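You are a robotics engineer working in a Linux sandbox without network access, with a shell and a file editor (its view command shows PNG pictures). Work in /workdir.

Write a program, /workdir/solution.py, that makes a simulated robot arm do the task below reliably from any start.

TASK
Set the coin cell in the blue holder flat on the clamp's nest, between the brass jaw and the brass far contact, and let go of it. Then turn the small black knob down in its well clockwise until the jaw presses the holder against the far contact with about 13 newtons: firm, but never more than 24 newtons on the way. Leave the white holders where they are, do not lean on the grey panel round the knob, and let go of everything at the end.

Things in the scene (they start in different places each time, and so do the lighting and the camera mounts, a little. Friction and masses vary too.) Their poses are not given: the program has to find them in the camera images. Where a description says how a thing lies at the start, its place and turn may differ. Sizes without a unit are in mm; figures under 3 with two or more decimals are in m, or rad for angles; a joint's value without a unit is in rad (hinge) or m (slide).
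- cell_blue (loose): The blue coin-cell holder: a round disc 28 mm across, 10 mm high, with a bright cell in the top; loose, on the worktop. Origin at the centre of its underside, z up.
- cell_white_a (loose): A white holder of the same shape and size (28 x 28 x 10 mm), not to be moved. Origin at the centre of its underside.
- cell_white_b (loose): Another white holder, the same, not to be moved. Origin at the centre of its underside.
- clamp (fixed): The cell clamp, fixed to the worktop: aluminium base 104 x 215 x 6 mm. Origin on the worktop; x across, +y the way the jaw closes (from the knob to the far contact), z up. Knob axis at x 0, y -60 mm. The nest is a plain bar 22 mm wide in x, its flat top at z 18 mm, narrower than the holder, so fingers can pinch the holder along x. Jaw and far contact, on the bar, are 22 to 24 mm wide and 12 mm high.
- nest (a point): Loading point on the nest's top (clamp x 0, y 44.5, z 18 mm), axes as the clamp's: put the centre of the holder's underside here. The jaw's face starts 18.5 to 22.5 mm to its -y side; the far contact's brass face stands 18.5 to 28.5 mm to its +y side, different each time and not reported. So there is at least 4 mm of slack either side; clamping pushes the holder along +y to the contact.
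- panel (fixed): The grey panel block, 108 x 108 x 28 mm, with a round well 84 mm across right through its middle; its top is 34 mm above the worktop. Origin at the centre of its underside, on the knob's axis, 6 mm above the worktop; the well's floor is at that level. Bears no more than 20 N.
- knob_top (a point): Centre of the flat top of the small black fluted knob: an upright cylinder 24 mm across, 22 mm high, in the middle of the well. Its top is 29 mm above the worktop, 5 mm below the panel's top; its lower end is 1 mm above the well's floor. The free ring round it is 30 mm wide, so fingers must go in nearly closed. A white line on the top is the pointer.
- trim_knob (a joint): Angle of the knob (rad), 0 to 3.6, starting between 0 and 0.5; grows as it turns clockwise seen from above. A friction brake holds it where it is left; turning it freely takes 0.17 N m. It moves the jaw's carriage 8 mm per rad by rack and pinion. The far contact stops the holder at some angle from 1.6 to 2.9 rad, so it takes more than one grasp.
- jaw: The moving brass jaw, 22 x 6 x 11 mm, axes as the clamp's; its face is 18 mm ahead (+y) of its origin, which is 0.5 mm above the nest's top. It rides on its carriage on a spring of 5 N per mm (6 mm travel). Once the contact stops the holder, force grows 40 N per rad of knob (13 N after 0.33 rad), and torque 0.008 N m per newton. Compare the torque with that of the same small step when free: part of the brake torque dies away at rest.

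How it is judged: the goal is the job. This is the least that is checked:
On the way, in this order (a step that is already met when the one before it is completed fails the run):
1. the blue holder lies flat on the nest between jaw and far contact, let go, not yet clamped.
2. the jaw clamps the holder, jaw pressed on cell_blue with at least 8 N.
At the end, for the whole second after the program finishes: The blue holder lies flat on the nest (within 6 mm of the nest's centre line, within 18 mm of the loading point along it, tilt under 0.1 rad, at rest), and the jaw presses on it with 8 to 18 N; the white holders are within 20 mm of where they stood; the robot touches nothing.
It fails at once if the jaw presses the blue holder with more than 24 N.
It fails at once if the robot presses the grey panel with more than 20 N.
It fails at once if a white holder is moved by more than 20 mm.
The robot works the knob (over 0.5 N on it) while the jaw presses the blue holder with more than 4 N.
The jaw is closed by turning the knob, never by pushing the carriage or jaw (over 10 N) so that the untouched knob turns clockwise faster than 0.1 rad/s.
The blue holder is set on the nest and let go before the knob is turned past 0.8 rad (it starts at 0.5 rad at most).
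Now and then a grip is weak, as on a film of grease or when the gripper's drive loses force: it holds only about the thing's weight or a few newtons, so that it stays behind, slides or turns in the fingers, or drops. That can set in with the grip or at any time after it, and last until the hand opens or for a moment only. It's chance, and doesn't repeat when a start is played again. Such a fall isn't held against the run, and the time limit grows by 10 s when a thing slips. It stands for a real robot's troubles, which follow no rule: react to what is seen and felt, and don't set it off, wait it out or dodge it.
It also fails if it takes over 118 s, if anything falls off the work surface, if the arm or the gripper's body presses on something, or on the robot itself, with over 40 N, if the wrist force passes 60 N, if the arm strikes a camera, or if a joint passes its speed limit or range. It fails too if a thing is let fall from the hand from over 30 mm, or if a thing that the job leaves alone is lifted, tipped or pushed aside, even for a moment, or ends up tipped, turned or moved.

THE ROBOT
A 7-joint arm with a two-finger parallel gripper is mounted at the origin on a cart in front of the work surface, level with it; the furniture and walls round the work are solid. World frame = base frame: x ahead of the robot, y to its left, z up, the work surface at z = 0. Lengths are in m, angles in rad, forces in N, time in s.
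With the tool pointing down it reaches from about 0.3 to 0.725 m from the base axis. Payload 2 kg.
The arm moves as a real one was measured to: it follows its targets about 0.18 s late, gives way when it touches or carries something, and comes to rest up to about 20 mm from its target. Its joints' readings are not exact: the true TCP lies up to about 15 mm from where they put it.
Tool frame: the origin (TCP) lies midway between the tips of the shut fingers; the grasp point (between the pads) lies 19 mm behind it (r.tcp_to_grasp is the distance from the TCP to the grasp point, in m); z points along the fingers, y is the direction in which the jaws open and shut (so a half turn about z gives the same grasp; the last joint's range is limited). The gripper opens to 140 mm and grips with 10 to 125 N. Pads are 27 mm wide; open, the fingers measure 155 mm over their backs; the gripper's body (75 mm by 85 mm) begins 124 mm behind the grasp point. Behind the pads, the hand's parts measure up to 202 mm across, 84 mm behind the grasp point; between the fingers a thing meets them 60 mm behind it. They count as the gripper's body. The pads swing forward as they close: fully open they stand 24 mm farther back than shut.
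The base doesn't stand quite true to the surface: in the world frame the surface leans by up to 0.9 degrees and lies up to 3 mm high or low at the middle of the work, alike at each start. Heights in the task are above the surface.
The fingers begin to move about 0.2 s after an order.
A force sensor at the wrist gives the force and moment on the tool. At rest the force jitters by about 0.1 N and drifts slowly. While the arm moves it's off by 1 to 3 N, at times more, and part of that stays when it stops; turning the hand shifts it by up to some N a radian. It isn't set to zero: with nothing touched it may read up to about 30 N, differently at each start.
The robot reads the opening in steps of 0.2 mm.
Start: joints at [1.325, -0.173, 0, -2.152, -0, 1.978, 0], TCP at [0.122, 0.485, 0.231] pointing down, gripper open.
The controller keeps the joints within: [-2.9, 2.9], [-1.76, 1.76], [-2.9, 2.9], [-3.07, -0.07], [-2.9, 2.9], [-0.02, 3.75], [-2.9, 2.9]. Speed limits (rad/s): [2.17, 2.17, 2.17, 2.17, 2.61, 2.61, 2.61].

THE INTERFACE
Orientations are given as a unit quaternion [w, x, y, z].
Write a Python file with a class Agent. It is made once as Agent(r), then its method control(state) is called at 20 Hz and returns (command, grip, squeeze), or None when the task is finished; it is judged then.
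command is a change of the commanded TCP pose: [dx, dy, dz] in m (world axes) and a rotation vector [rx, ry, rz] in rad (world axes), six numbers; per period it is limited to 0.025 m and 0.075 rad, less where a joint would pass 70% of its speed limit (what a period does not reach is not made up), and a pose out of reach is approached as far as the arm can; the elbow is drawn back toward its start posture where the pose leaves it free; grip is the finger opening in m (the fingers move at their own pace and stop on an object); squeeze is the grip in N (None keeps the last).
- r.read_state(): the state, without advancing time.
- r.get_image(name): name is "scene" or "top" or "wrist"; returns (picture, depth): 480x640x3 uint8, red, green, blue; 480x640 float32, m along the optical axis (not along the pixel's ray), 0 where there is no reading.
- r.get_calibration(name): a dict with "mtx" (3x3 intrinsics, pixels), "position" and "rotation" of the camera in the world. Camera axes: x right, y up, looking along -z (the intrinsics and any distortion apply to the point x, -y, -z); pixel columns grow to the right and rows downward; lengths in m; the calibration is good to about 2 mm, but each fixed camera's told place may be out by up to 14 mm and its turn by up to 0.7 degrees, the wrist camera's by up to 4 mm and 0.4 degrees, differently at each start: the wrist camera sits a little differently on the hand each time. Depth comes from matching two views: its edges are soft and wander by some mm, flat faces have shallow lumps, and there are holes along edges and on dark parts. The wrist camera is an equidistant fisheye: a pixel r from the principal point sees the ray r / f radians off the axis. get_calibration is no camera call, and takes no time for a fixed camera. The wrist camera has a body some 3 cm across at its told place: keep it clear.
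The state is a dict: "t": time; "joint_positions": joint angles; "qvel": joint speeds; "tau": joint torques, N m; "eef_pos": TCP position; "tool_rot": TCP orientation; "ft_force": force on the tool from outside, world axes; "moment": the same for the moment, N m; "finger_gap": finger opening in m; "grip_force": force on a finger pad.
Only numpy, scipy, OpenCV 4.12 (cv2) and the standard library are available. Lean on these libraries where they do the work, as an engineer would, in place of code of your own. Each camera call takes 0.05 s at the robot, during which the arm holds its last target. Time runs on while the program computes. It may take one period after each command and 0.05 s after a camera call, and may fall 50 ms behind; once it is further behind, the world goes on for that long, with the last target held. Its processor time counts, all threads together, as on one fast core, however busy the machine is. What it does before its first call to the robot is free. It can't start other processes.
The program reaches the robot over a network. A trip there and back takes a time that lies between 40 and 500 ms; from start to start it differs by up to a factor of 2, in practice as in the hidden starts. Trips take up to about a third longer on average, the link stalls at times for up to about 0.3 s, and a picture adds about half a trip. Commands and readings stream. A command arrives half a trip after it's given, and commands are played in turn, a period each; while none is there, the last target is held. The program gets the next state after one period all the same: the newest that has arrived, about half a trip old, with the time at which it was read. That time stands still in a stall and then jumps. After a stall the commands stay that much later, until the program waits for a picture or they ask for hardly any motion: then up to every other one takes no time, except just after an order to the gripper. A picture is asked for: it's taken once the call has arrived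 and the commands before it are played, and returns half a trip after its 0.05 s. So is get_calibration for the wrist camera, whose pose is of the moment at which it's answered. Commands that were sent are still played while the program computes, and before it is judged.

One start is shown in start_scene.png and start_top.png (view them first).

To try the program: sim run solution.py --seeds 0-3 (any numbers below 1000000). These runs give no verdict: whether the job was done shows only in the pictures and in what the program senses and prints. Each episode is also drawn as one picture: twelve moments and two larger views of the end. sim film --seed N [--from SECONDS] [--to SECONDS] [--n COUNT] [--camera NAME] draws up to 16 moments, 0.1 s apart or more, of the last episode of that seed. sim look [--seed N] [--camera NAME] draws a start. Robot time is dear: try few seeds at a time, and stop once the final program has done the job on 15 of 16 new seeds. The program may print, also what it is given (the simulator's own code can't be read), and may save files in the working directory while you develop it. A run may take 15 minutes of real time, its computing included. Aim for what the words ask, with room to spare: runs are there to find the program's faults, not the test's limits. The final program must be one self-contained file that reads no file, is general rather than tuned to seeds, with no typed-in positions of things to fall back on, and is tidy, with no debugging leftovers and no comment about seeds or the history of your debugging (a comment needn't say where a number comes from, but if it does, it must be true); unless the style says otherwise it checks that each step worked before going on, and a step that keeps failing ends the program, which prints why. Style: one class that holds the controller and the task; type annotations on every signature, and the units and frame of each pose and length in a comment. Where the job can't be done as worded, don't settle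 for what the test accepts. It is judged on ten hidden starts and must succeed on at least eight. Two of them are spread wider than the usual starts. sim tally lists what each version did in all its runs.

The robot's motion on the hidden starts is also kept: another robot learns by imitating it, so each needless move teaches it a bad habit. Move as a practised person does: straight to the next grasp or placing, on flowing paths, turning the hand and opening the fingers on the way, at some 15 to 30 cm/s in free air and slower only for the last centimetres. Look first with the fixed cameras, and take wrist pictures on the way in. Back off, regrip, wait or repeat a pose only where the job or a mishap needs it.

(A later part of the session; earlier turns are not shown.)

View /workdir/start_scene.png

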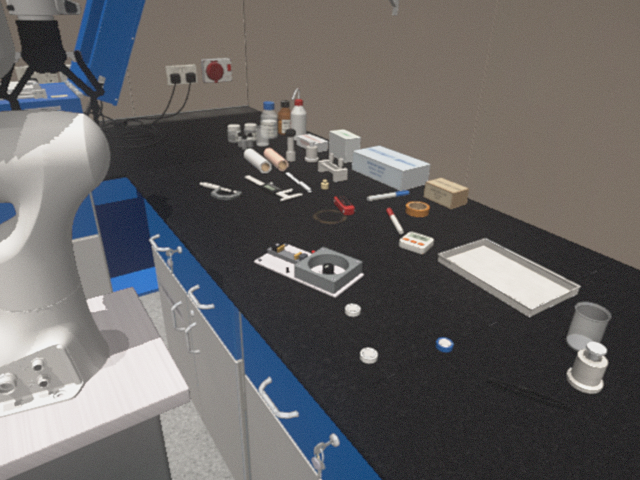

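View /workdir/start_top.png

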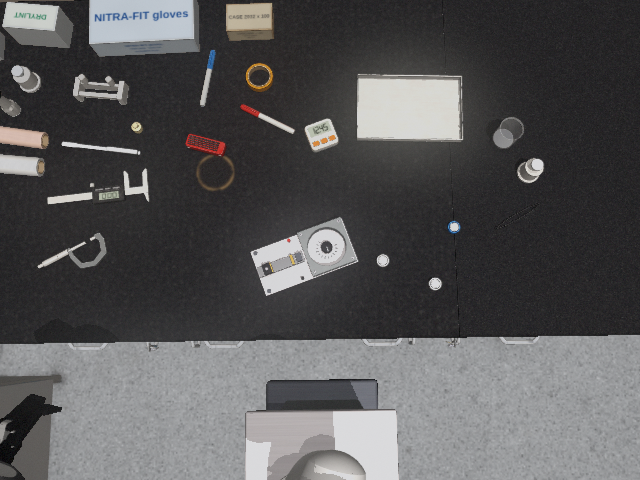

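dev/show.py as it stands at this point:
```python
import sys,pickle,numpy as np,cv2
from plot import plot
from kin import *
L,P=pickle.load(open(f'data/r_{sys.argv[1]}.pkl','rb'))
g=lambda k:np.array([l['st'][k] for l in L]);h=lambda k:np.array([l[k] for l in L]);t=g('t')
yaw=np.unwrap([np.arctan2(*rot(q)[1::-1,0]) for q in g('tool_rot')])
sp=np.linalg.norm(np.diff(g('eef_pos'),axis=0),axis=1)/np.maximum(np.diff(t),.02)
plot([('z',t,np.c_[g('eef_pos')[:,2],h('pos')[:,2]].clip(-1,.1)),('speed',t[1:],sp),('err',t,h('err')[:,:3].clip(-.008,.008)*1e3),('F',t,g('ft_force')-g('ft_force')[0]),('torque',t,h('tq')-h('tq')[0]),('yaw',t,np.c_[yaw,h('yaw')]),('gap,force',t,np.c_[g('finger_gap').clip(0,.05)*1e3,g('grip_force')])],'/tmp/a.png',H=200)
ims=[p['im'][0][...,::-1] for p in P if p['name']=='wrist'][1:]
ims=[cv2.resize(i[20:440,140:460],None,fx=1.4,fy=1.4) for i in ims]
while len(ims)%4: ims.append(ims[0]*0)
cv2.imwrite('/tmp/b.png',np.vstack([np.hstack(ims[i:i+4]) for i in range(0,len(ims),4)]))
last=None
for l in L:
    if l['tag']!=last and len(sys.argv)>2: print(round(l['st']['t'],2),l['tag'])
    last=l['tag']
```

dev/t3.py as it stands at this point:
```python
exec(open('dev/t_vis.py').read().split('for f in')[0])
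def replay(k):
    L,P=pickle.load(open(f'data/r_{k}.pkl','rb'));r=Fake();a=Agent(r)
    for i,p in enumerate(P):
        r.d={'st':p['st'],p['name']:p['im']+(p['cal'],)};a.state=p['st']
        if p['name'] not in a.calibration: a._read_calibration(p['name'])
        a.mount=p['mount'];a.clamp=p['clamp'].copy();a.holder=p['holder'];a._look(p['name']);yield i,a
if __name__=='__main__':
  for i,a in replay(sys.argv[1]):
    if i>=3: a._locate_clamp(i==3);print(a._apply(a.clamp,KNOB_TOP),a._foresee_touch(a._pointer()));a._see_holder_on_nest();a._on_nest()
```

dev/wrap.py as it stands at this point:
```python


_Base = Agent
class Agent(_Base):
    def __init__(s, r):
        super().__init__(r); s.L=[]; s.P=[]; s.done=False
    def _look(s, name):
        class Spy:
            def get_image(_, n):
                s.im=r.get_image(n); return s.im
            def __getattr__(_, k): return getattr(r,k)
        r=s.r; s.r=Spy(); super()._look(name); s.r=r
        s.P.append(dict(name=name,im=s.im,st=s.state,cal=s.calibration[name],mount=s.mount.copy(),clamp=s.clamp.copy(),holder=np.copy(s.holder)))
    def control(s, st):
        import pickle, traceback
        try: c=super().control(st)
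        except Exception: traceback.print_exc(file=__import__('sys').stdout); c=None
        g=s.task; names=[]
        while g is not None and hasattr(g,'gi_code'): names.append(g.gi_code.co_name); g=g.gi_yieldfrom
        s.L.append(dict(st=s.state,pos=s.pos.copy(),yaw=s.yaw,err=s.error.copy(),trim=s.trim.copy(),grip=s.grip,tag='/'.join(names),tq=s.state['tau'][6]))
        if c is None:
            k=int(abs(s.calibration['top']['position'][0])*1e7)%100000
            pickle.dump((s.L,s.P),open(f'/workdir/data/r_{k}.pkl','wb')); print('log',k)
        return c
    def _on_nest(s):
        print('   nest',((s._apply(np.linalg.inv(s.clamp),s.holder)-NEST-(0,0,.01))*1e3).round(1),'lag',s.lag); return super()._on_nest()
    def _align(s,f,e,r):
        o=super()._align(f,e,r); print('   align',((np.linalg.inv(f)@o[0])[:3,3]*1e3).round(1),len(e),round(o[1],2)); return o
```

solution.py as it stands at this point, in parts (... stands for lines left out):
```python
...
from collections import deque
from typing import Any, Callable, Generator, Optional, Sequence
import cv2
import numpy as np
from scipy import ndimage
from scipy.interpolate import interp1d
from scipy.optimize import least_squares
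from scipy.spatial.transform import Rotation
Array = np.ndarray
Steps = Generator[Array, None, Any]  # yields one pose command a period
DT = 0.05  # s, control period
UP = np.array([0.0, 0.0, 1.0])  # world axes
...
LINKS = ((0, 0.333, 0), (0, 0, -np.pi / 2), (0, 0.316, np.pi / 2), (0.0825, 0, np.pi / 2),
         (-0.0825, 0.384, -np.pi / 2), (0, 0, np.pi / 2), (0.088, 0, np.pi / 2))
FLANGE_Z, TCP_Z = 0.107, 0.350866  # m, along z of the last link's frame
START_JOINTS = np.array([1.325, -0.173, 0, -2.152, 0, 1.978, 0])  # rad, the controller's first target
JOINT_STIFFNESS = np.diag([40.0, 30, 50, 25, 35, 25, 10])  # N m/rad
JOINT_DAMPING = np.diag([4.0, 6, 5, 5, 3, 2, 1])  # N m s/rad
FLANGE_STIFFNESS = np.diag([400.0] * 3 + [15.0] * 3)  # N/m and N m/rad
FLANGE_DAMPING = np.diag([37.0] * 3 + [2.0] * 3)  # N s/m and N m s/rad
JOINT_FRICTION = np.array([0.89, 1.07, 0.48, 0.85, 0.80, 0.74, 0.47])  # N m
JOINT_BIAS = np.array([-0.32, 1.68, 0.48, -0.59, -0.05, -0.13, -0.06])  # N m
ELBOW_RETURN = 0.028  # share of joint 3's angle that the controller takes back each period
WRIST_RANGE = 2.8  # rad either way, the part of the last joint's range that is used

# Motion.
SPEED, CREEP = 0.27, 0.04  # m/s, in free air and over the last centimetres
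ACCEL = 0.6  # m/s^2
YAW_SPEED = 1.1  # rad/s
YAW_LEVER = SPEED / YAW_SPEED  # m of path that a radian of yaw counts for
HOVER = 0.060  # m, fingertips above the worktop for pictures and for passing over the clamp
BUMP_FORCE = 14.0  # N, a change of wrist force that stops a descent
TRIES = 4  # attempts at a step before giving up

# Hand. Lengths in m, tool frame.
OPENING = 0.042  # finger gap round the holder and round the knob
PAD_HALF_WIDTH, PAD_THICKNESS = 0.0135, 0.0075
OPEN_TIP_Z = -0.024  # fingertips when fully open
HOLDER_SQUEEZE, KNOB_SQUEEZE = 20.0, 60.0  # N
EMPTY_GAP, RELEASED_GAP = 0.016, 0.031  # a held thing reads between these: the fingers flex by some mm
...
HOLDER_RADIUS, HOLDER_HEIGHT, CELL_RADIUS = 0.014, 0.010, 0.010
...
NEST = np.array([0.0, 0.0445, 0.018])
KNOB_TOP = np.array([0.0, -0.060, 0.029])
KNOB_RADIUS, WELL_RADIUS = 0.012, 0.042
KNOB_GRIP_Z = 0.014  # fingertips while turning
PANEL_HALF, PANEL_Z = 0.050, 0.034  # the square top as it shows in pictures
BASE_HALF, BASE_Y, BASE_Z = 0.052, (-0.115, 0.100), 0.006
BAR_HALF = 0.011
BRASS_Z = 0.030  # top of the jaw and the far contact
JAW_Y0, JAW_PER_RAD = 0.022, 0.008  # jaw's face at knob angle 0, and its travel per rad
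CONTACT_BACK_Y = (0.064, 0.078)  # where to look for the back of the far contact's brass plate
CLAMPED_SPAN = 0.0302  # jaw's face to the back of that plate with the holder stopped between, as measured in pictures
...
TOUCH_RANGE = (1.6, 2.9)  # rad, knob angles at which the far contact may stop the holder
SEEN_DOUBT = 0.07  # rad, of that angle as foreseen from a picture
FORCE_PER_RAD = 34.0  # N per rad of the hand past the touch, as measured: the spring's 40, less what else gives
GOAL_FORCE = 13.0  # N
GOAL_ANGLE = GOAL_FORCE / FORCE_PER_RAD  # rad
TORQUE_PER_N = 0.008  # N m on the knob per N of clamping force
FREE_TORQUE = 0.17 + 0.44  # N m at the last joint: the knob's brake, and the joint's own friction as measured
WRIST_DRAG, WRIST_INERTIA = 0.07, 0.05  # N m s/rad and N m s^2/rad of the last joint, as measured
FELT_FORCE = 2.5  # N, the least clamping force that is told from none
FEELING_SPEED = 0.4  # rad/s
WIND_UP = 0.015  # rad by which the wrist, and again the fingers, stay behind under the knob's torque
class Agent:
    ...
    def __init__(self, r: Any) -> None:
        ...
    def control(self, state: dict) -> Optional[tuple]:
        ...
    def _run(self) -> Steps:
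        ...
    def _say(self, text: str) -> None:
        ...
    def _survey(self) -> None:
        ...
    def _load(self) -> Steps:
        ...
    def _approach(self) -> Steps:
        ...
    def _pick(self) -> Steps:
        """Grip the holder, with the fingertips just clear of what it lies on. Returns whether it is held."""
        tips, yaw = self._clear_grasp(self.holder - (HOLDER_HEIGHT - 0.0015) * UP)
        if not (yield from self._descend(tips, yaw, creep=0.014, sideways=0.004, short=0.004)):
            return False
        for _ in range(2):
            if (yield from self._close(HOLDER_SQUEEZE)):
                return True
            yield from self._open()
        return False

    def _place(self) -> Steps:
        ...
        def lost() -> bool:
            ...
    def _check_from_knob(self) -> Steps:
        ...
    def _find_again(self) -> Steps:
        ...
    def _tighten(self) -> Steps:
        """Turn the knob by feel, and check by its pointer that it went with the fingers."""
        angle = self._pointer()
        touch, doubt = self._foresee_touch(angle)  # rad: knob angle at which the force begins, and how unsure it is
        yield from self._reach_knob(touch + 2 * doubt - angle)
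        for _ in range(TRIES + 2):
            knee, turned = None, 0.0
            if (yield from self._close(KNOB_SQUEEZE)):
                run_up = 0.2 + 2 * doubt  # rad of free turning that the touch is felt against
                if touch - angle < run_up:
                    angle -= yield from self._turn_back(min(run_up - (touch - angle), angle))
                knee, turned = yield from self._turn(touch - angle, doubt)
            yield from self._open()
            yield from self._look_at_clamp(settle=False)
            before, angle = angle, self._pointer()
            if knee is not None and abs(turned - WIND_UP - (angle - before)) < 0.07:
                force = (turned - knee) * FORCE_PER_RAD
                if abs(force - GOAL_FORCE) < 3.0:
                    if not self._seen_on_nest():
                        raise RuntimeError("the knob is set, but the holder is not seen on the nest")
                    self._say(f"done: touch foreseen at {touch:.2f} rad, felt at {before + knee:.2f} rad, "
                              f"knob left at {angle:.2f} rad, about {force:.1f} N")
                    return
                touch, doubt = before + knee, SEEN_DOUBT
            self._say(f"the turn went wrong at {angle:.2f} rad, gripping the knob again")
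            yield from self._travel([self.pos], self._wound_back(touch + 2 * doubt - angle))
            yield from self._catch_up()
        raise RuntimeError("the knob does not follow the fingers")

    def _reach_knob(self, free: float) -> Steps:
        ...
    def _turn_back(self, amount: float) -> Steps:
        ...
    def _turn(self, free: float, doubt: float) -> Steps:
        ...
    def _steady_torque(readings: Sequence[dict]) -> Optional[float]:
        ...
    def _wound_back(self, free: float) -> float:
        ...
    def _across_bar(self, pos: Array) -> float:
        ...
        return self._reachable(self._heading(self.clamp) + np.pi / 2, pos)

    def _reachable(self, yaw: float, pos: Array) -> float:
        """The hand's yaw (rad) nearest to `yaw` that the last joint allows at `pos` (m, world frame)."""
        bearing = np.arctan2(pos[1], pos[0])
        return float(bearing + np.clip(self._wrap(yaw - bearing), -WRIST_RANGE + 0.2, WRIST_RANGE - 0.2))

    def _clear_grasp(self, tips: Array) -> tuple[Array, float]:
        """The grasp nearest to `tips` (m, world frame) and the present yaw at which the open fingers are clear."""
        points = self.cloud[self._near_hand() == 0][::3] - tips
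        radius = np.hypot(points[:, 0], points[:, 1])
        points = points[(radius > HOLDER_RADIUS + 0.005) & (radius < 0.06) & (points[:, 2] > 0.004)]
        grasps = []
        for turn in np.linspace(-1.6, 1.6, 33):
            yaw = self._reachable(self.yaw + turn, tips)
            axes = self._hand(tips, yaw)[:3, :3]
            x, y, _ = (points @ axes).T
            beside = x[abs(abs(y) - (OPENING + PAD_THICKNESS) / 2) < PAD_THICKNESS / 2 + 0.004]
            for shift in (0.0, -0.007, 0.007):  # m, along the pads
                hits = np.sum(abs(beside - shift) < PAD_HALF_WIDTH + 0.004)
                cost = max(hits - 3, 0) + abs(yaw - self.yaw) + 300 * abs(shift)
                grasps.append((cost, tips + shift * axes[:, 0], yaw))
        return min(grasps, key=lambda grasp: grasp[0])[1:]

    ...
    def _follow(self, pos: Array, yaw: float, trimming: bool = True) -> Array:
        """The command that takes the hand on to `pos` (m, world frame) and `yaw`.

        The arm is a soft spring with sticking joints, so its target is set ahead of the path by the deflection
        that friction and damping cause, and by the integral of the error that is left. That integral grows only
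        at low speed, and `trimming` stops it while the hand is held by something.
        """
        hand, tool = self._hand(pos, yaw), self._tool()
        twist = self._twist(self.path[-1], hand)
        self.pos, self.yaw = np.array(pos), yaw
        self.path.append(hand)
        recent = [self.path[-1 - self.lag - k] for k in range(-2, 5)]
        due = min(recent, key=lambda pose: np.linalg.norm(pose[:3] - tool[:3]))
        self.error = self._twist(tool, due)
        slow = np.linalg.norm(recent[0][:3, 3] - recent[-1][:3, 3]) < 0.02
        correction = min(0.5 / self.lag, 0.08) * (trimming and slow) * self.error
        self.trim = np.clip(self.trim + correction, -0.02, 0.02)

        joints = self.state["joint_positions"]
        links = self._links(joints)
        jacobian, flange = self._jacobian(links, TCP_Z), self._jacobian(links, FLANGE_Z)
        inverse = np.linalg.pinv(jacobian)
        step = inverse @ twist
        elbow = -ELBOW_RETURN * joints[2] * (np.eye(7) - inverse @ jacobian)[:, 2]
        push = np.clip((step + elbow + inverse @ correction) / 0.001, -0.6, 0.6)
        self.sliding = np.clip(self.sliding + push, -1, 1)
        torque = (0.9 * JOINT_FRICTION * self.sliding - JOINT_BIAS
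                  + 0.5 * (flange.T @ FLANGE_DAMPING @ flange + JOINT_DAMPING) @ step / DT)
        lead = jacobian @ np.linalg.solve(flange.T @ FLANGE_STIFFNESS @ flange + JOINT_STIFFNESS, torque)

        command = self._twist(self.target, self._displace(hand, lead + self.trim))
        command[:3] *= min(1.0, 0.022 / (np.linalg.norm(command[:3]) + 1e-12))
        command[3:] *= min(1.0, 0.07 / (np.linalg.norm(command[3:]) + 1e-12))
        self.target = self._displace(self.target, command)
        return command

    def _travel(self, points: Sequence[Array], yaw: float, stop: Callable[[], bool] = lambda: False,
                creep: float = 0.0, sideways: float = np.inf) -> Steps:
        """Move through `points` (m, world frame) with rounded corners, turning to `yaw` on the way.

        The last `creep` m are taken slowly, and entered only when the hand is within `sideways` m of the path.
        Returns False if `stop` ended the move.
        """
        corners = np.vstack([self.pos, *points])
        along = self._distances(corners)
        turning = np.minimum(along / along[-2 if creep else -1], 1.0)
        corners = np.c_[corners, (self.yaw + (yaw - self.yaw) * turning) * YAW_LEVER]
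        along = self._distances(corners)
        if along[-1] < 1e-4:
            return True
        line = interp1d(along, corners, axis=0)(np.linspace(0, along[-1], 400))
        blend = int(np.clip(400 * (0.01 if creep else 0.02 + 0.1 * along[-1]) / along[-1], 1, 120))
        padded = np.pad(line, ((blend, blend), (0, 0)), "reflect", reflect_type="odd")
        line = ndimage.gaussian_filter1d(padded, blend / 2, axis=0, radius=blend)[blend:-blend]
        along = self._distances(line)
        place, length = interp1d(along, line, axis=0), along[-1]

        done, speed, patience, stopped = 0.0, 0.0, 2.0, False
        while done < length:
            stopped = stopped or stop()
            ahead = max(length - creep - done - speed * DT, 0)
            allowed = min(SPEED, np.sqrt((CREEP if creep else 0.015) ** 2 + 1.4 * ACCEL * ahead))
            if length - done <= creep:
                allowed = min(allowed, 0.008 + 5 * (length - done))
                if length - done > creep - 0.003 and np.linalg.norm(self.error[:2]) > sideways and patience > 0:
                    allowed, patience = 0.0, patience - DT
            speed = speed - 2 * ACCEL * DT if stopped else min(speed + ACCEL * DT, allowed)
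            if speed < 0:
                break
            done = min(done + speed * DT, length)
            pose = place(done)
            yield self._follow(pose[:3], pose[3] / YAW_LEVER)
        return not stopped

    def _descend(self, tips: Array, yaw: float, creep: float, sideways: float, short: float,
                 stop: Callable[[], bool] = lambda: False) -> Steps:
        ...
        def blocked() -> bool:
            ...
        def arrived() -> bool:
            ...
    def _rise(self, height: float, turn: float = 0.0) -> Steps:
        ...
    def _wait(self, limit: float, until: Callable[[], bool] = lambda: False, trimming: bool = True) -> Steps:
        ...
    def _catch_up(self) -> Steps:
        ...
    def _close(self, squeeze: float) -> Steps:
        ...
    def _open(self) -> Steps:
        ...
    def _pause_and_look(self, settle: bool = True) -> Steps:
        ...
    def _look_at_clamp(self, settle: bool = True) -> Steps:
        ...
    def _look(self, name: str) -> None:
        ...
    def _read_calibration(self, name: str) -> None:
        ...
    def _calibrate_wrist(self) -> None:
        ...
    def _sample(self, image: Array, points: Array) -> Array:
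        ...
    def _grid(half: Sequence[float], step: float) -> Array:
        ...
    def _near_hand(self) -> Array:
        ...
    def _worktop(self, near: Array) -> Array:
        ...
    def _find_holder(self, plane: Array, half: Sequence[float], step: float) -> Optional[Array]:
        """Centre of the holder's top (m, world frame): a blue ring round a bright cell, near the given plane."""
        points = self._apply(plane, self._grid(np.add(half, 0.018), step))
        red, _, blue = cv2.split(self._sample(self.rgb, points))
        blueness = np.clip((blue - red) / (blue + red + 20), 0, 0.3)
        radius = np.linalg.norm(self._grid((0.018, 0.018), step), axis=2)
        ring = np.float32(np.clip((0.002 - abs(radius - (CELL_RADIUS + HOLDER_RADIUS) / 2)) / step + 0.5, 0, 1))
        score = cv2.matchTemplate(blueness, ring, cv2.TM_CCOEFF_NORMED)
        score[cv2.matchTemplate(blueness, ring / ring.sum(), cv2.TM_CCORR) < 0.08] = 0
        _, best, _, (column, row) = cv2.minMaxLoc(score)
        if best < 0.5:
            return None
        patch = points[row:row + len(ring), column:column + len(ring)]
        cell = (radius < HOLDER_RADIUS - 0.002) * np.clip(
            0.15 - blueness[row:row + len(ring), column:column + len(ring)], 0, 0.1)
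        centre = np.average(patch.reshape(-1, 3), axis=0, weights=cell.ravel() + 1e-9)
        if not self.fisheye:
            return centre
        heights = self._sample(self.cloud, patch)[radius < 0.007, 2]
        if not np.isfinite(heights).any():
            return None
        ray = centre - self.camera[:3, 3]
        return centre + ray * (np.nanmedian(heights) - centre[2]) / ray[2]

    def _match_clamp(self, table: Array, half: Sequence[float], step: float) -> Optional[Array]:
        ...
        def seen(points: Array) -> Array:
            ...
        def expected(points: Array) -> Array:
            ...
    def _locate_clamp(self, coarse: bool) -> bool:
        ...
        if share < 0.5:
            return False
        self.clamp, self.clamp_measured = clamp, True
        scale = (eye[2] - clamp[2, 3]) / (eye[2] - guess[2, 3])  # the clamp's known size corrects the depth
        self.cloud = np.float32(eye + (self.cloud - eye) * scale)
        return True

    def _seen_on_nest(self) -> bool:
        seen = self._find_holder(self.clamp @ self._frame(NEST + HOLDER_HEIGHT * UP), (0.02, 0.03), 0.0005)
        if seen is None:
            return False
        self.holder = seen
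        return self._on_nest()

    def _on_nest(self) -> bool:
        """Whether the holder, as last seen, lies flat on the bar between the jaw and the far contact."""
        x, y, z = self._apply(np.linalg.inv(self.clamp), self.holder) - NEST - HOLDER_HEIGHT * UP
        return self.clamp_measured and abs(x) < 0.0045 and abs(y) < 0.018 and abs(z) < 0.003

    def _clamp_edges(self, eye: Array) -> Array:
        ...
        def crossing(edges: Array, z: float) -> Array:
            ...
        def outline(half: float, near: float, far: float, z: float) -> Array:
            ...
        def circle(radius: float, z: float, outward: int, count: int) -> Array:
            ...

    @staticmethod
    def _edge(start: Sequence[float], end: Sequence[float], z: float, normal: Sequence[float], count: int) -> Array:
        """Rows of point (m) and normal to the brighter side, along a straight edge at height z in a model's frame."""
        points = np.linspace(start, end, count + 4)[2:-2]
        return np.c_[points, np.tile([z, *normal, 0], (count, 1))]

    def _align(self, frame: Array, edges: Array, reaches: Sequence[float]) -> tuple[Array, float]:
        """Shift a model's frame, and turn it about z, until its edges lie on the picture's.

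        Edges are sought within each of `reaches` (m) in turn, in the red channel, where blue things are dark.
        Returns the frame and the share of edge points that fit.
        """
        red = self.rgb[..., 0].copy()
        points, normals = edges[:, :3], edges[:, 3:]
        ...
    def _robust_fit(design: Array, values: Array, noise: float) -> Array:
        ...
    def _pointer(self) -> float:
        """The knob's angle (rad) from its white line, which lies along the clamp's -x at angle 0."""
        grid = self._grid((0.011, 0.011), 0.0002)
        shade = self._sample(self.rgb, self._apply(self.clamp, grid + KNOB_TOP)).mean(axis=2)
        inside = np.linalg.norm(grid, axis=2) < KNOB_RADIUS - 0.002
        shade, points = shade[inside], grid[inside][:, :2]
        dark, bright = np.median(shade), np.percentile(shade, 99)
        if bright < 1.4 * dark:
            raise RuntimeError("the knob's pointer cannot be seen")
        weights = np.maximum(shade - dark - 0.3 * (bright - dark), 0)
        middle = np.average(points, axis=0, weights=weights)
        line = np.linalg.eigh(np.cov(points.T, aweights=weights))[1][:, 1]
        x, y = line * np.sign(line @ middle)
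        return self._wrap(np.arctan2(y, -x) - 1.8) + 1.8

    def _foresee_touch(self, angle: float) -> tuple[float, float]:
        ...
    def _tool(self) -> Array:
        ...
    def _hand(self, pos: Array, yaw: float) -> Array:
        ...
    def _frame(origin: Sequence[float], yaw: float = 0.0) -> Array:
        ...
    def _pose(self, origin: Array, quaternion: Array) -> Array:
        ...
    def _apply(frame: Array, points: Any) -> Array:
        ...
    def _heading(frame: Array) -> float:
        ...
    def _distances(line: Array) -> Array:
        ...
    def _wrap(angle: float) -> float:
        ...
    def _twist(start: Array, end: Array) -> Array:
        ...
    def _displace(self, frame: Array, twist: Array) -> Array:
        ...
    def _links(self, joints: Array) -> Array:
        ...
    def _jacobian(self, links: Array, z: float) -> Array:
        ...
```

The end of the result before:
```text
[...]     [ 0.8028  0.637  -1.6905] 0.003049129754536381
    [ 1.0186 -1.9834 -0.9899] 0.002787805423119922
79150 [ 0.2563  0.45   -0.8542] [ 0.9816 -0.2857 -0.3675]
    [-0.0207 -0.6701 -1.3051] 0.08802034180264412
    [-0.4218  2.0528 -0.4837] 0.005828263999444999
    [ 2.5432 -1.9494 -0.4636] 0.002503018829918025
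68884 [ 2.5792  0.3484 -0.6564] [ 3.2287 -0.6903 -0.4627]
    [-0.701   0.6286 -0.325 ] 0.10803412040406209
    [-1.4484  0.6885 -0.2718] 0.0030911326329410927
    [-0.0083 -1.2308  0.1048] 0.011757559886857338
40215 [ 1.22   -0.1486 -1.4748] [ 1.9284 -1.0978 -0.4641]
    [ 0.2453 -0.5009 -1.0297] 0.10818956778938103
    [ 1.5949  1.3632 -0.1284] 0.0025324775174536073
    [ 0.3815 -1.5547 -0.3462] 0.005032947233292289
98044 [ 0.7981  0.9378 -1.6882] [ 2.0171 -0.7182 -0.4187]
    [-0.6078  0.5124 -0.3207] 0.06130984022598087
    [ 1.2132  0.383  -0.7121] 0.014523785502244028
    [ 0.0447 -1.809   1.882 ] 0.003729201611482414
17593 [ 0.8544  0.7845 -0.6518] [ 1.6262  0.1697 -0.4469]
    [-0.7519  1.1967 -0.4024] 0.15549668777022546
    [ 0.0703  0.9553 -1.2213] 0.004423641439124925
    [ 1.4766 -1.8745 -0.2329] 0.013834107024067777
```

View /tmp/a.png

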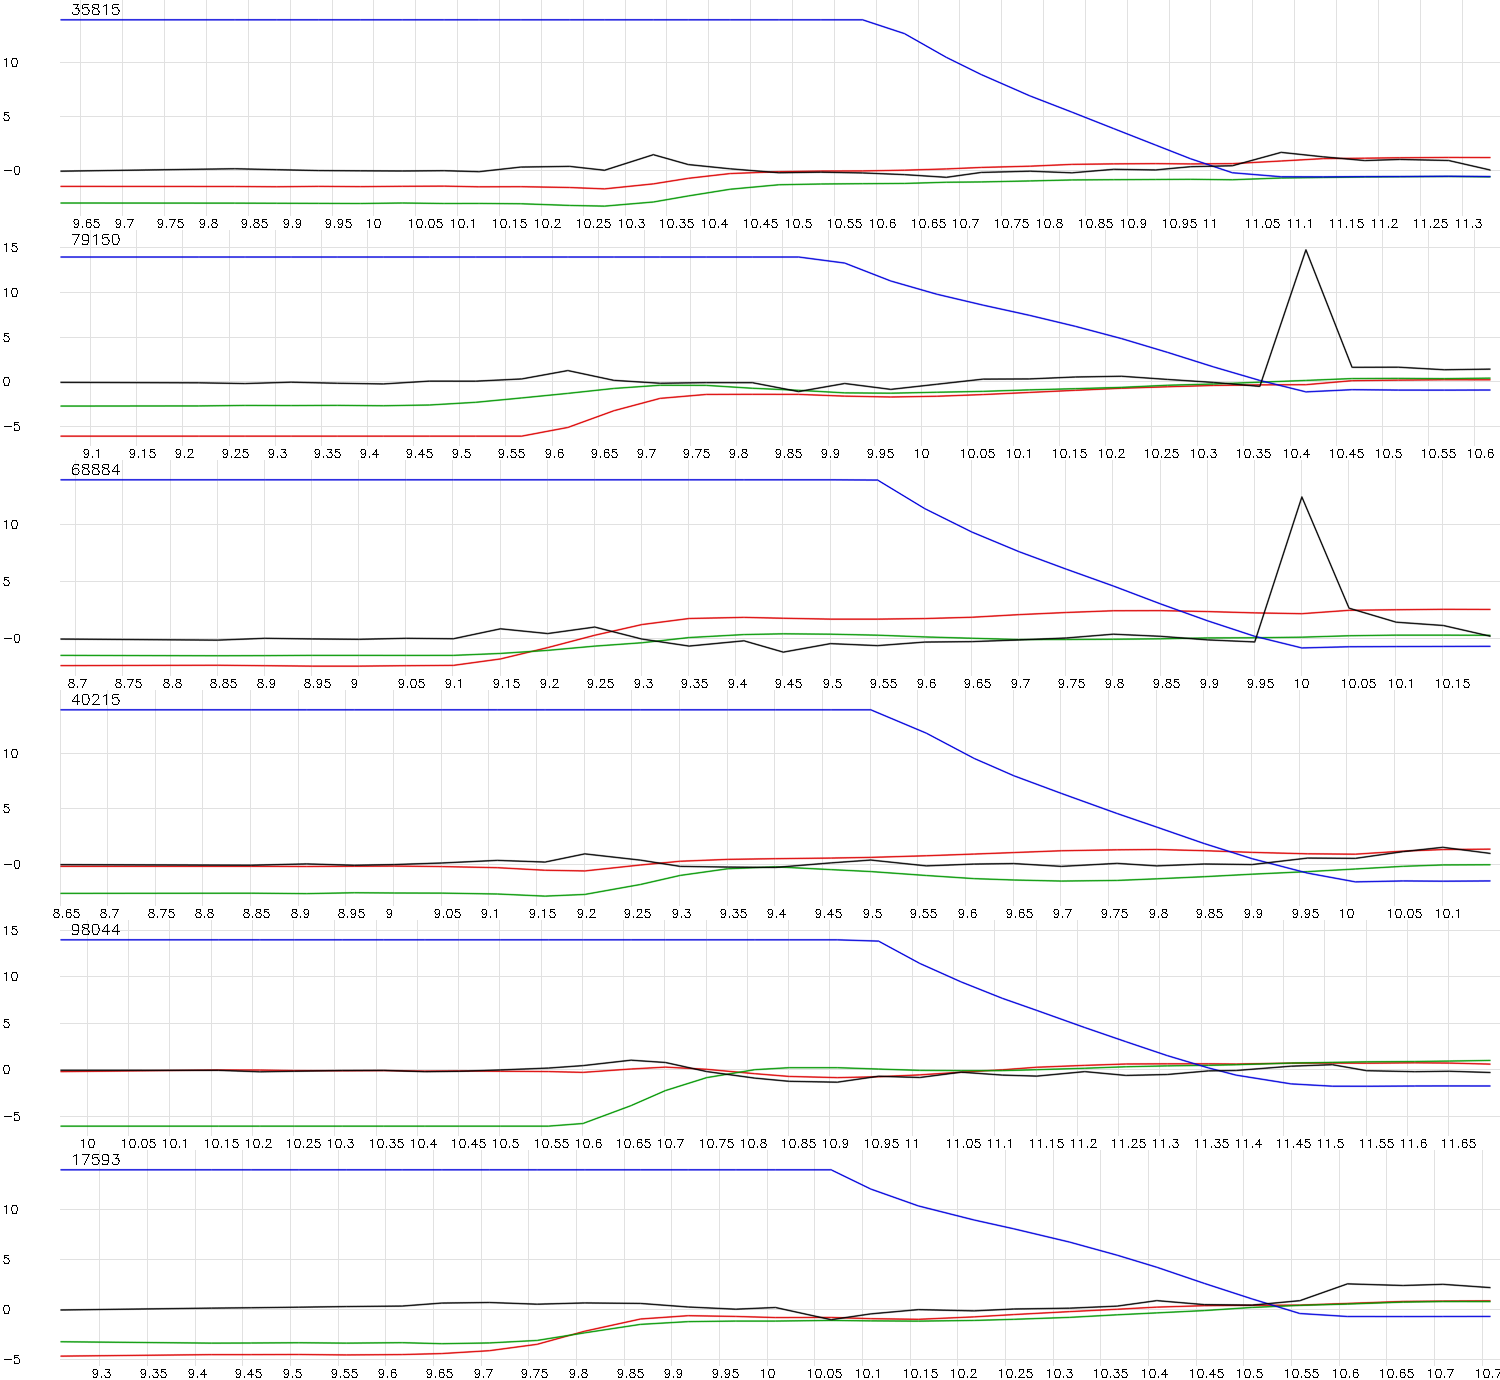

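```bash
cd /workdir; sed -i 's/0.008 + 5 \* (length - done)/0.006 + 3.5 * (length - done)/' solution.py
cat > dev/fault.py <<'E'

_B3=Agent
class Agent(_B3):
    n=0;kn=0
    def control(s,st):
        c=super().control(st)
        if c is None: return c
        tag=s.L[-1]['tag'];cmd,g,sq=c
        y=s._apply(np.linalg.inv(s.clamp),s.pos)[1]
        if '_place' in tag and s.n==0 and eval(DROP): s.n=1;print('   DROP at',round(st['t'],2),y)
        if 0<s.n<5: s.n+=1;g=0.033
        if tag.endswith('_turn') and s.kn==0:
            s.y0=getattr(s,'y0',s.yaw)
            if s.y0-s.yaw>SLIP: s.kn=1;print('   SLIP at',round(st['t'],2))
        if s.kn==1:
            if g>0: s.kn=2
            else: g=0.026
        return cmd,g,sq
E
f(){ (cat solution.py dev/wrap.py dev/fault.py; echo "DROP='$2';SLIP=$3") > dev/f$1.py; sim run dev/f$1.py --seeds $1 | grep -v align; }
f 6 True 0.8; f 10 'y>-0.27' 1.85; f 12 'y>-0.15' 9;  f 8 '"_look_at" in tag' 1.9
```

```text
seed 6: ran (28.12 s, 0.47 s of it while the program computed)
  peaks (forces smoothed over 0.04 s; joint_speed as a share of its limit): {'wrist_N': 9.04, 'joint_speed': 0.43}
  printed:
       DROP at 6.42 -0.33147136577142133
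    7.3 s: the holder is not where it should be, looking for it
       nest [  76.8 -377.6  -17.1] lag 7
       nest [ 0.9 -0.6 -0.4] lag 7
       SLIP at 20.07
    21.3 s: the turn went wrong at 0.88 rad, gripping the knob again
       nest [ 0.2 12.1 -0.2] lag 7
    25.8 s: done: touch foreseen at 2.64 rad, felt at 2.59 rad, knob left at 2.96 rad, about 13.5 N
    log 79150
seed 6 drawn, picture: /workdir/pics/film_25_6.png
1 run
seed 10: ran (29.76 s, 0.42 s of it while the program computed)
  peaks (forces smoothed over 0.04 s; joint_speed as a share of its limit): {'wrist_N': 11.2, 'joint_speed': 0.42}
  printed:
       DROP at 6.59 -0.18527227530610446
    7.5 s: the holder is not where it should be, looking for it
       nest [  44.3 -230.6  -17.6] lag 7
       nest [ 2.8  0.  -0.4] lag 7
       SLIP at 21.45
    22.8 s: the turn went wrong at 2.27 rad, gripping the knob again
       nest [ 2.5  9.9 -0.1] lag 7
    27.4 s: done: touch foreseen at 2.25 rad, felt at 2.33 rad, knob left at 2.71 rad, about 13.2 N
    log 68884
seed 10 drawn, picture: /workdir/pics/film_26_10.png
1 run
seed 12: ran (33.6 s, 0.6 s of it while the program computed)
  peaks (forces smoothed over 0.04 s; joint_speed as a share of its limit): {'wrist_N': 32.54, 'joint_speed': 0.42}
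  printed:
       DROP at 7.09 -0.1378896995034342
    7.8 s: the holder is not where it should be, looking for it
       nest [  -7.3 -131.1  -13.4] lag 6
    16.4 s: the holder is not where it should be, looking for it
       nest [  -6.8 -131.9  -12.7] lag 6
    23.4 s: the holder is not where it should be, looking for it
       nest [  -6.6 -131.5  -12.2] lag 6
    30.5 s: the holder is not where it should be, looking for it
       nest [  -7.1 -128.6  -13.5] lag 6
    31.6 s: giving up: the holder could not be set on the nest
    log 40215
seed 12 drawn, picture: /workdir/pics/film_27_12.png
1 run
seed 8: ran (24.67 s, 0.4 s of it while the program computed)
  peaks (forces smoothed over 0.04 s; joint_speed as a share of its limit): {'wrist_N': 13.83, 'joint_speed': 0.45}
  printed:
       DROP at 8.37 0.04450000000000001
    9.6 s: the holder is not where it should be, looking for it
       nest [ 3.6  5.9 -0.6] lag 7
       nest [ 4.2  5.2 -0.3] lag 7
       SLIP at 16.32
    17.7 s: the turn went wrong at 2.05 rad, gripping the knob again
       nest [ 4.4  7.1 -0.1] lag 7
    22.3 s: done: touch foreseen at 1.90 rad, felt at 1.93 rad, knob left at 2.32 rad, about 13.8 N
    log 22724
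seed 8 drawn, picture: /workdir/pics/film_28_8.png
1 run
```

```bash
cd /workdir; python3 dev/show.py 40215
```

View /tmp/b.png

View /tmp/a.png

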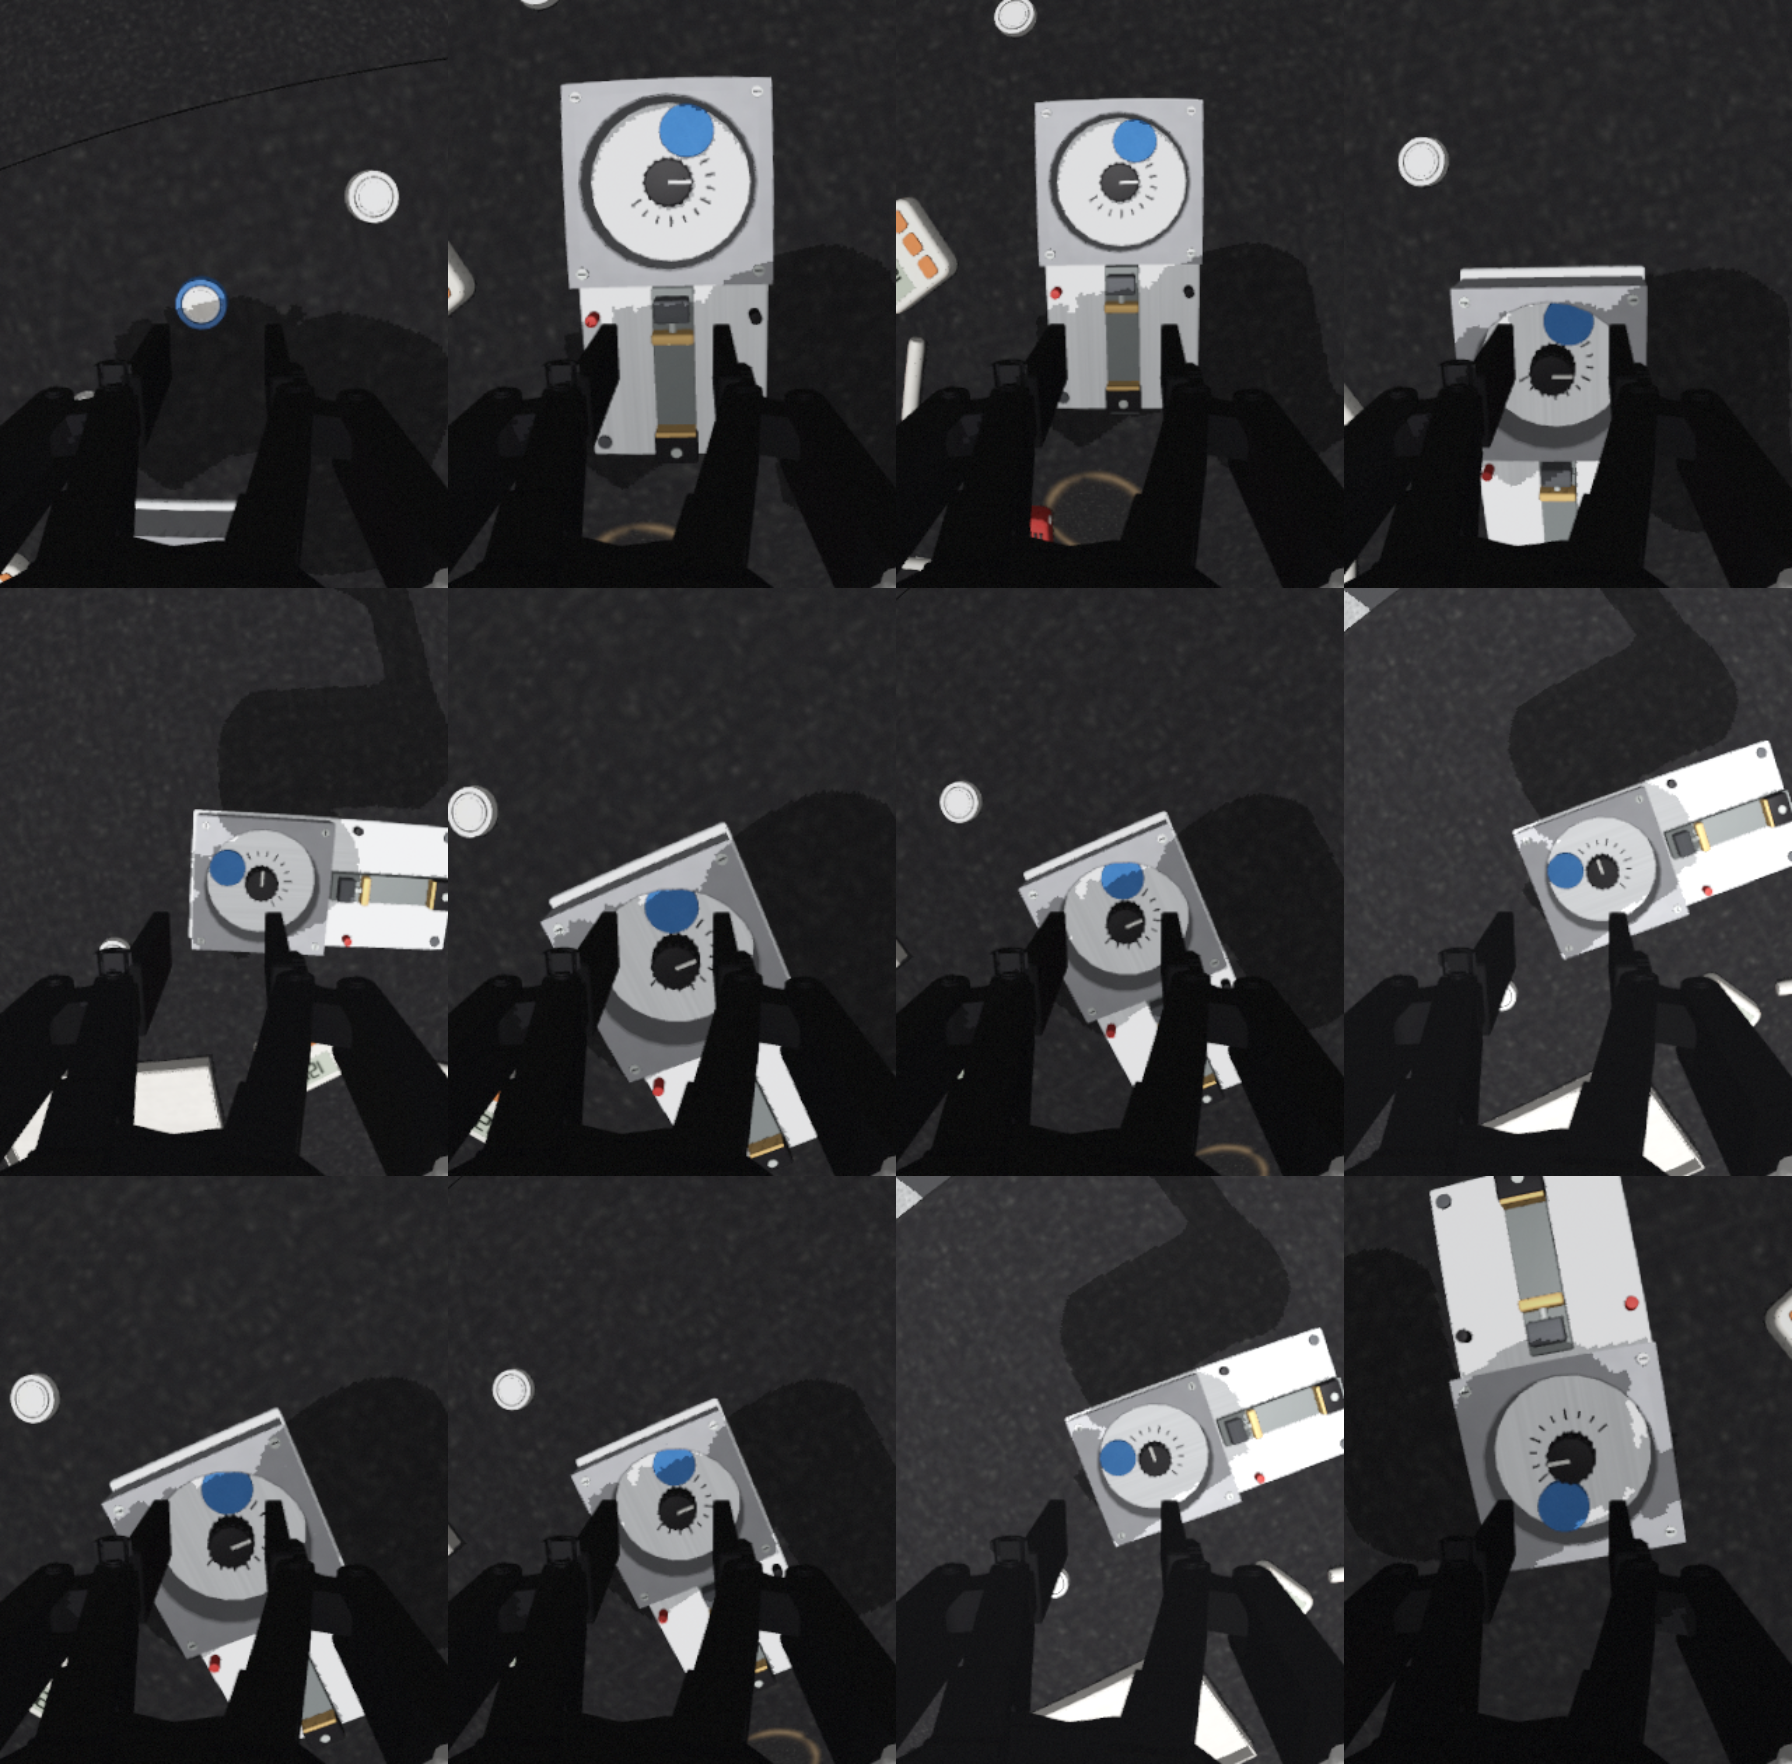

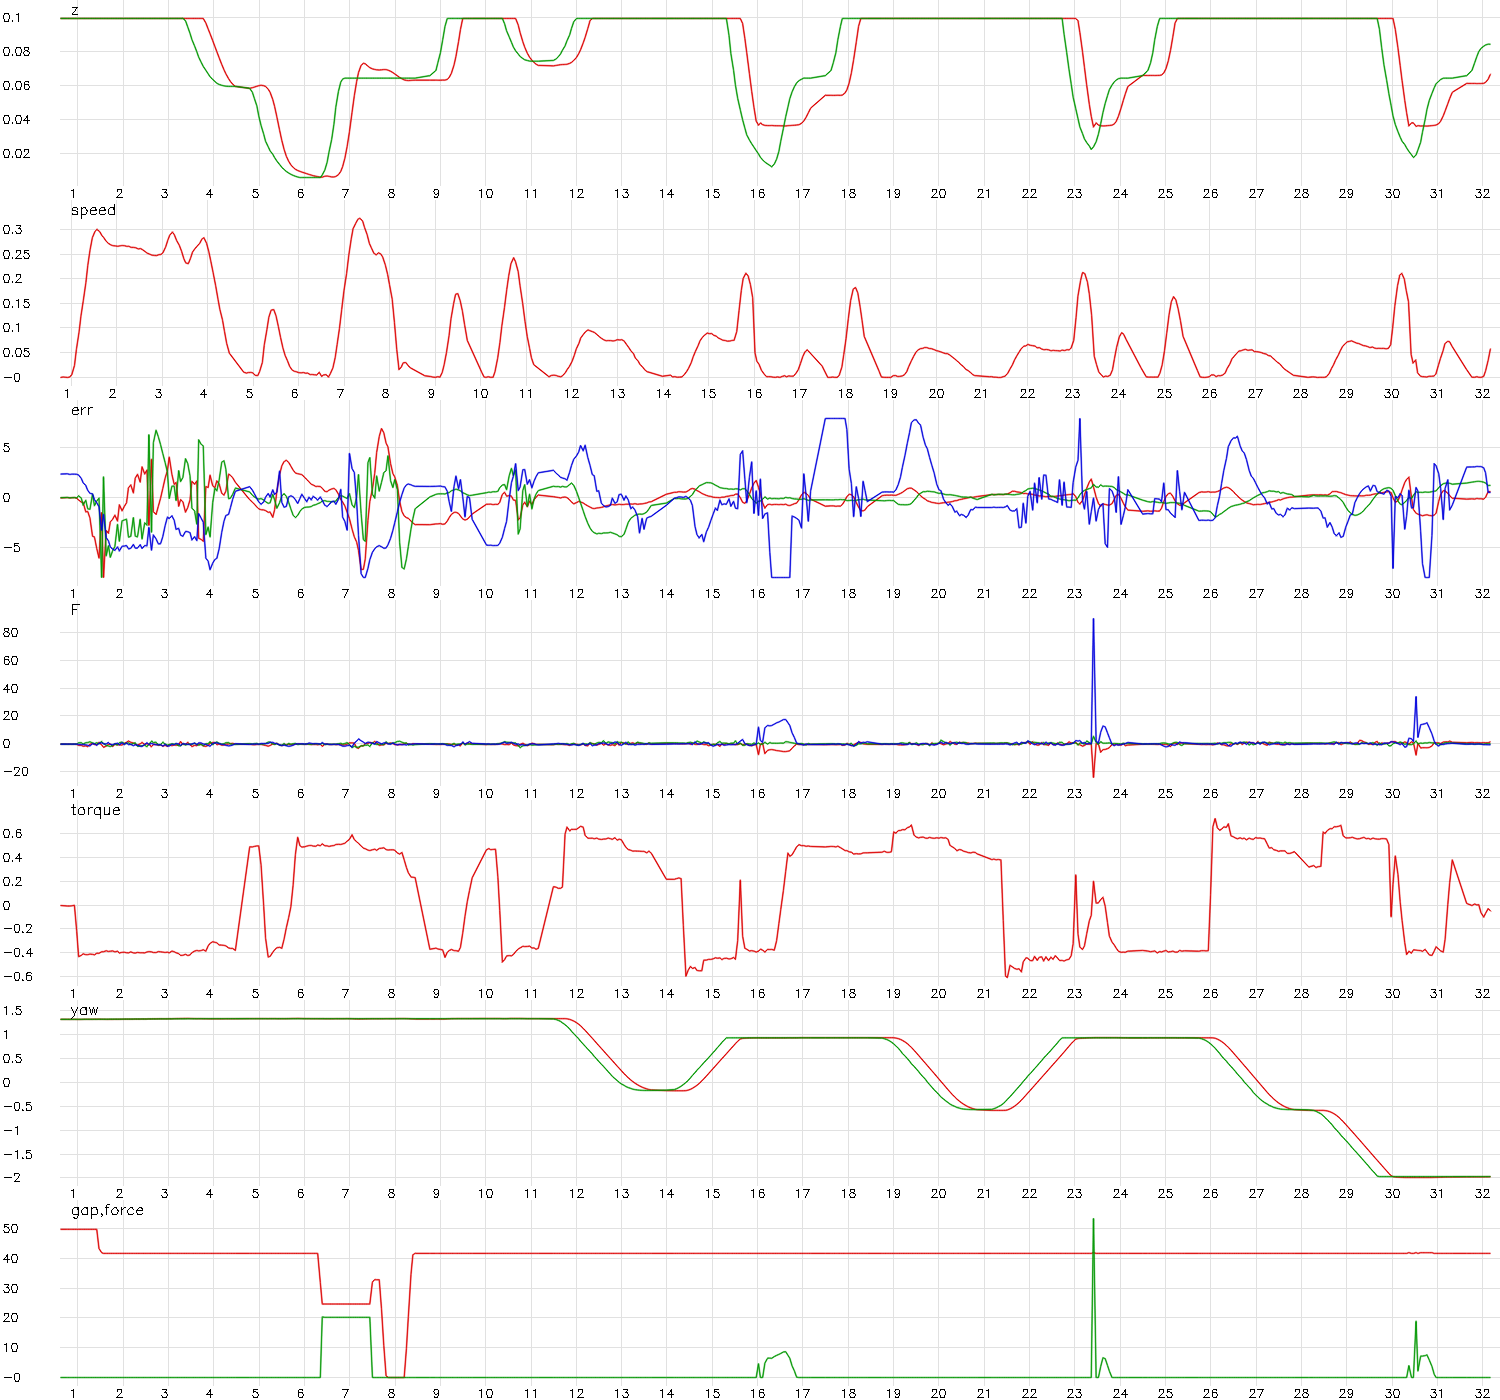

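```bash
cd /workdir; python3 - <<'E'
s=open('solution.py').read()
def cut(s,a,b,new):
    i=s.index(a);j=s.index(b,i);return s[:i]+new+s[j:]
def rep(a,b):
    global s
    assert a in s,a
    s=s.replace(a,b)
rep("BUMP_FORCE = 14.0","BUMP_FORCE = 9.0")
rep('''        tips, yaw = self._clear_grasp(self.holder - (HOLDER_HEIGHT - 0.0015) * UP)
        if not (yield from self._descend(tips, yaw, creep=0.014, sideways=0.004, short=0.004)):
''','''        x, y, z = self._apply(np.linalg.inv(self.clamp), self.holder) - KNOB_TOP
        if np.hypot(x, y) < WELL_RADIUS and z < 0.005:
            raise RuntimeError("the holder has fallen into the well, where the fingers do not fit round it")
        tips, yaw, tallest = self._clear_grasp(self.holder - (HOLDER_HEIGHT - 0.0015) * UP)
        if not (yield from self._descend(tips, yaw, creep=tallest + 0.005, sideways=0.004, short=0.004)):
''')
rep('''-> tuple[Array, float]:
        """The grasp nearest to `tips` (m, world frame) and the present yaw at which the open fingers are clear."""
''','''-> tuple[Array, float, float]:
        """The grasp nearest to `tips` (m, world frame) and the present yaw at which the open fingers are clear.

        Returns its place and yaw, and how far (m) the holder and its neighbours stand above the fingertips.
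        """
''')
rep("(radius < 0.06)","(radius < 0.045)")
rep("        return min(grasps, key=lambda grasp: grasp[0])[1:]","        _, tips, yaw = min(grasps, key=lambda grasp: grasp[0])\n        return tips, yaw, float(points[:, 2].max(initial=HOLDER_HEIGHT))")
rep("(trimming and slow) * self.error","(trimming and slow) * np.clip(self.error, -MOST_TRIMMED, MOST_TRIMMED)")
rep("TRIES = 4","MOST_TRIMMED = np.array([0.004] * 3 + [0.02] * 3)  # m and rad, of the error that the integral takes in\nTRIES = 4")
rep("        correction = min(0.5 / self.lag, 0.08) * (trimming and slow) *","        gain = min(0.5 / self.lag, 0.08) if trimming and slow else 0.0\n        correction = gain *")
s=cut(s,"        score[cv2.matchTemplate(blueness","        _, best,",'''        on_ring, on_cell = (cv2.matchTemplate(blueness, part / part.sum(), cv2.TM_CCORR)
                            for part in (ring, np.float32(radius < 0.8 * CELL_RADIUS)))
        score[(on_ring < 0.06) | (on_cell > 0.5 * on_ring)] = 0
''')
s=cut(s,"        inside = np.linalg.norm(grid","        middle = np.average",'''        thin = cv2.morphologyEx(shade, cv2.MORPH_TOPHAT, np.ones((19, 19)))  # leaves out patches of light and sheen
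        inside = np.linalg.norm(grid, axis=2) < KNOB_RADIUS - 0.002
        thin, points = thin[inside], grid[inside][:, :2]
        bright = np.percentile(thin, 99)
        if bright < 15:
            raise RuntimeError("the knob's pointer cannot be seen")
        weights = np.maximum(thin - 0.3 * bright, 0)
''')
rep("grid = self._grid((0.011, 0.011), 0.0002)","grid = self._grid((0.015, 0.015), 0.0002)")
rep("def _seen_on_nest(self)","def _seen_on_nest(self, sideways: float = 0.004)")
rep("        return self._on_nest()\n\n    def _on_nest(self) -> bool:\n        \"\"\"Whether the holder, as last seen, lies flat on the bar between the jaw and the far contact.\"\"\"","        return self._on_nest(sideways)\n\n    def _on_nest(self, sideways: float = 0.004) -> bool:\n        \"\"\"Whether the holder, as last seen, lies flat on the nest within `sideways` m of the bar's centre line.\"\"\"")
rep("abs(x) < 0.0045","abs(x) < sideways")
rep("if not self._seen_on_nest():","if not self._seen_on_nest(sideways=0.0055):")
open('solution.py','w').write(s)
E
sed -i 's/def _on_nest(s):/def _on_nest(s,*a):/; s/super()._on_nest()/super()._on_nest(*a)/' dev/wrap.py
cat > dev/t12.py <<'E'
exec(open('dev/t3.py').read().split('if __name__')[0])
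for f in sorted(glob.glob('data/r_*')):
    k=f[7:-4];out=[]
    for i,a in replay(k):
        if i==1:
            a._survey();continue
        if i==2:
            h=a._find_holder(a._worktop(a.state['eef_pos'])@a._frame((0,0,.01)),(.06,.06),.0005);a.yaw=a._heading(a._tool());t,y,tall=a._clear_grasp(h-(0,0,.0085));out.append(f'shift {np.linalg.norm((t-h)[:2]):.3f} turn {y-a.yaw:.2f} tall {tall:.3f} |')
        if i>2:
            if k=='40215': out.append(str(a._find_holder(a._worktop(a.state['eef_pos'])@a._frame((0,0,.02)),(.25,.25),.001)));continue
            ok=a._locate_clamp(i==3);out.append(f'{a._pointer():.3f}{"+" if a._seen_on_nest() else "-"}' if ok else 'X')
    print(k,*out)
E
python3 dev/t12.py
for s in $(seq 100 139); do sim look --seed $s --camera top; done | cut -d' ' -f2 > /tmp/looks.txt; tail -1 /tmp/looks.txt
```

```text
17593 shift 0.000 turn 0.00 tall 0.010 | 0.146- 0.161+ 3.092+
22724 shift 0.000 turn 0.00 tall 0.010 | 0.129- 0.129- 0.129- 2.050- 2.320-
24672 shift 0.000 turn 0.00 tall 0.010 | 0.387- 0.389+ 2.792+
27326 shift 0.000 turn 0.00 tall 0.010 | 0.400- 0.405+ 2.695+
35815 shift 0.000 turn 0.00 tall 0.010 | 0.323- 0.320+ 2.196+
40215 shift 0.000 turn 0.00 tall 0.010 | None None None None None None None None None None None
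4971 shift 0.000 turn 0.00 tall 0.010 | 0.195- 0.191+ 2.453+ 2.607+ 2.754+ 2.866+ 2.977+ 3.083+ 3.178+ 3.170+
4971a shift 0.000 turn -0.00 tall 0.010 | 0.198- 0.207+ 3.057+
62029 shift 0.000 turn 0.00 tall 0.010 | 0.444- 0.454+ 3.094+
62719 shift 0.000 turn 0.00 tall 0.010 | 0.292- 0.275+ 2.424+
62794 shift 0.000 turn 0.00 tall 0.010 | 0.251- 0.245+ 2.171+
/workdir/pics/look_49.png
Traceback (most recent call last):
  File "/workdir/dev/t12.py", line 11, in <module>
    ok=a._locate_clamp(i==3);out.append(f'{a._pointer():.3f}{"+" if a._seen_on_nest() else "-"}' if ok else 'X')
                                           ~~~~~~~~~~^^
  File "/workdir/solution.py", line 764, in _pointer
    raise RuntimeError("the knob's pointer cannot be seen")
RuntimeError: the knob's pointer cannot be seen
```

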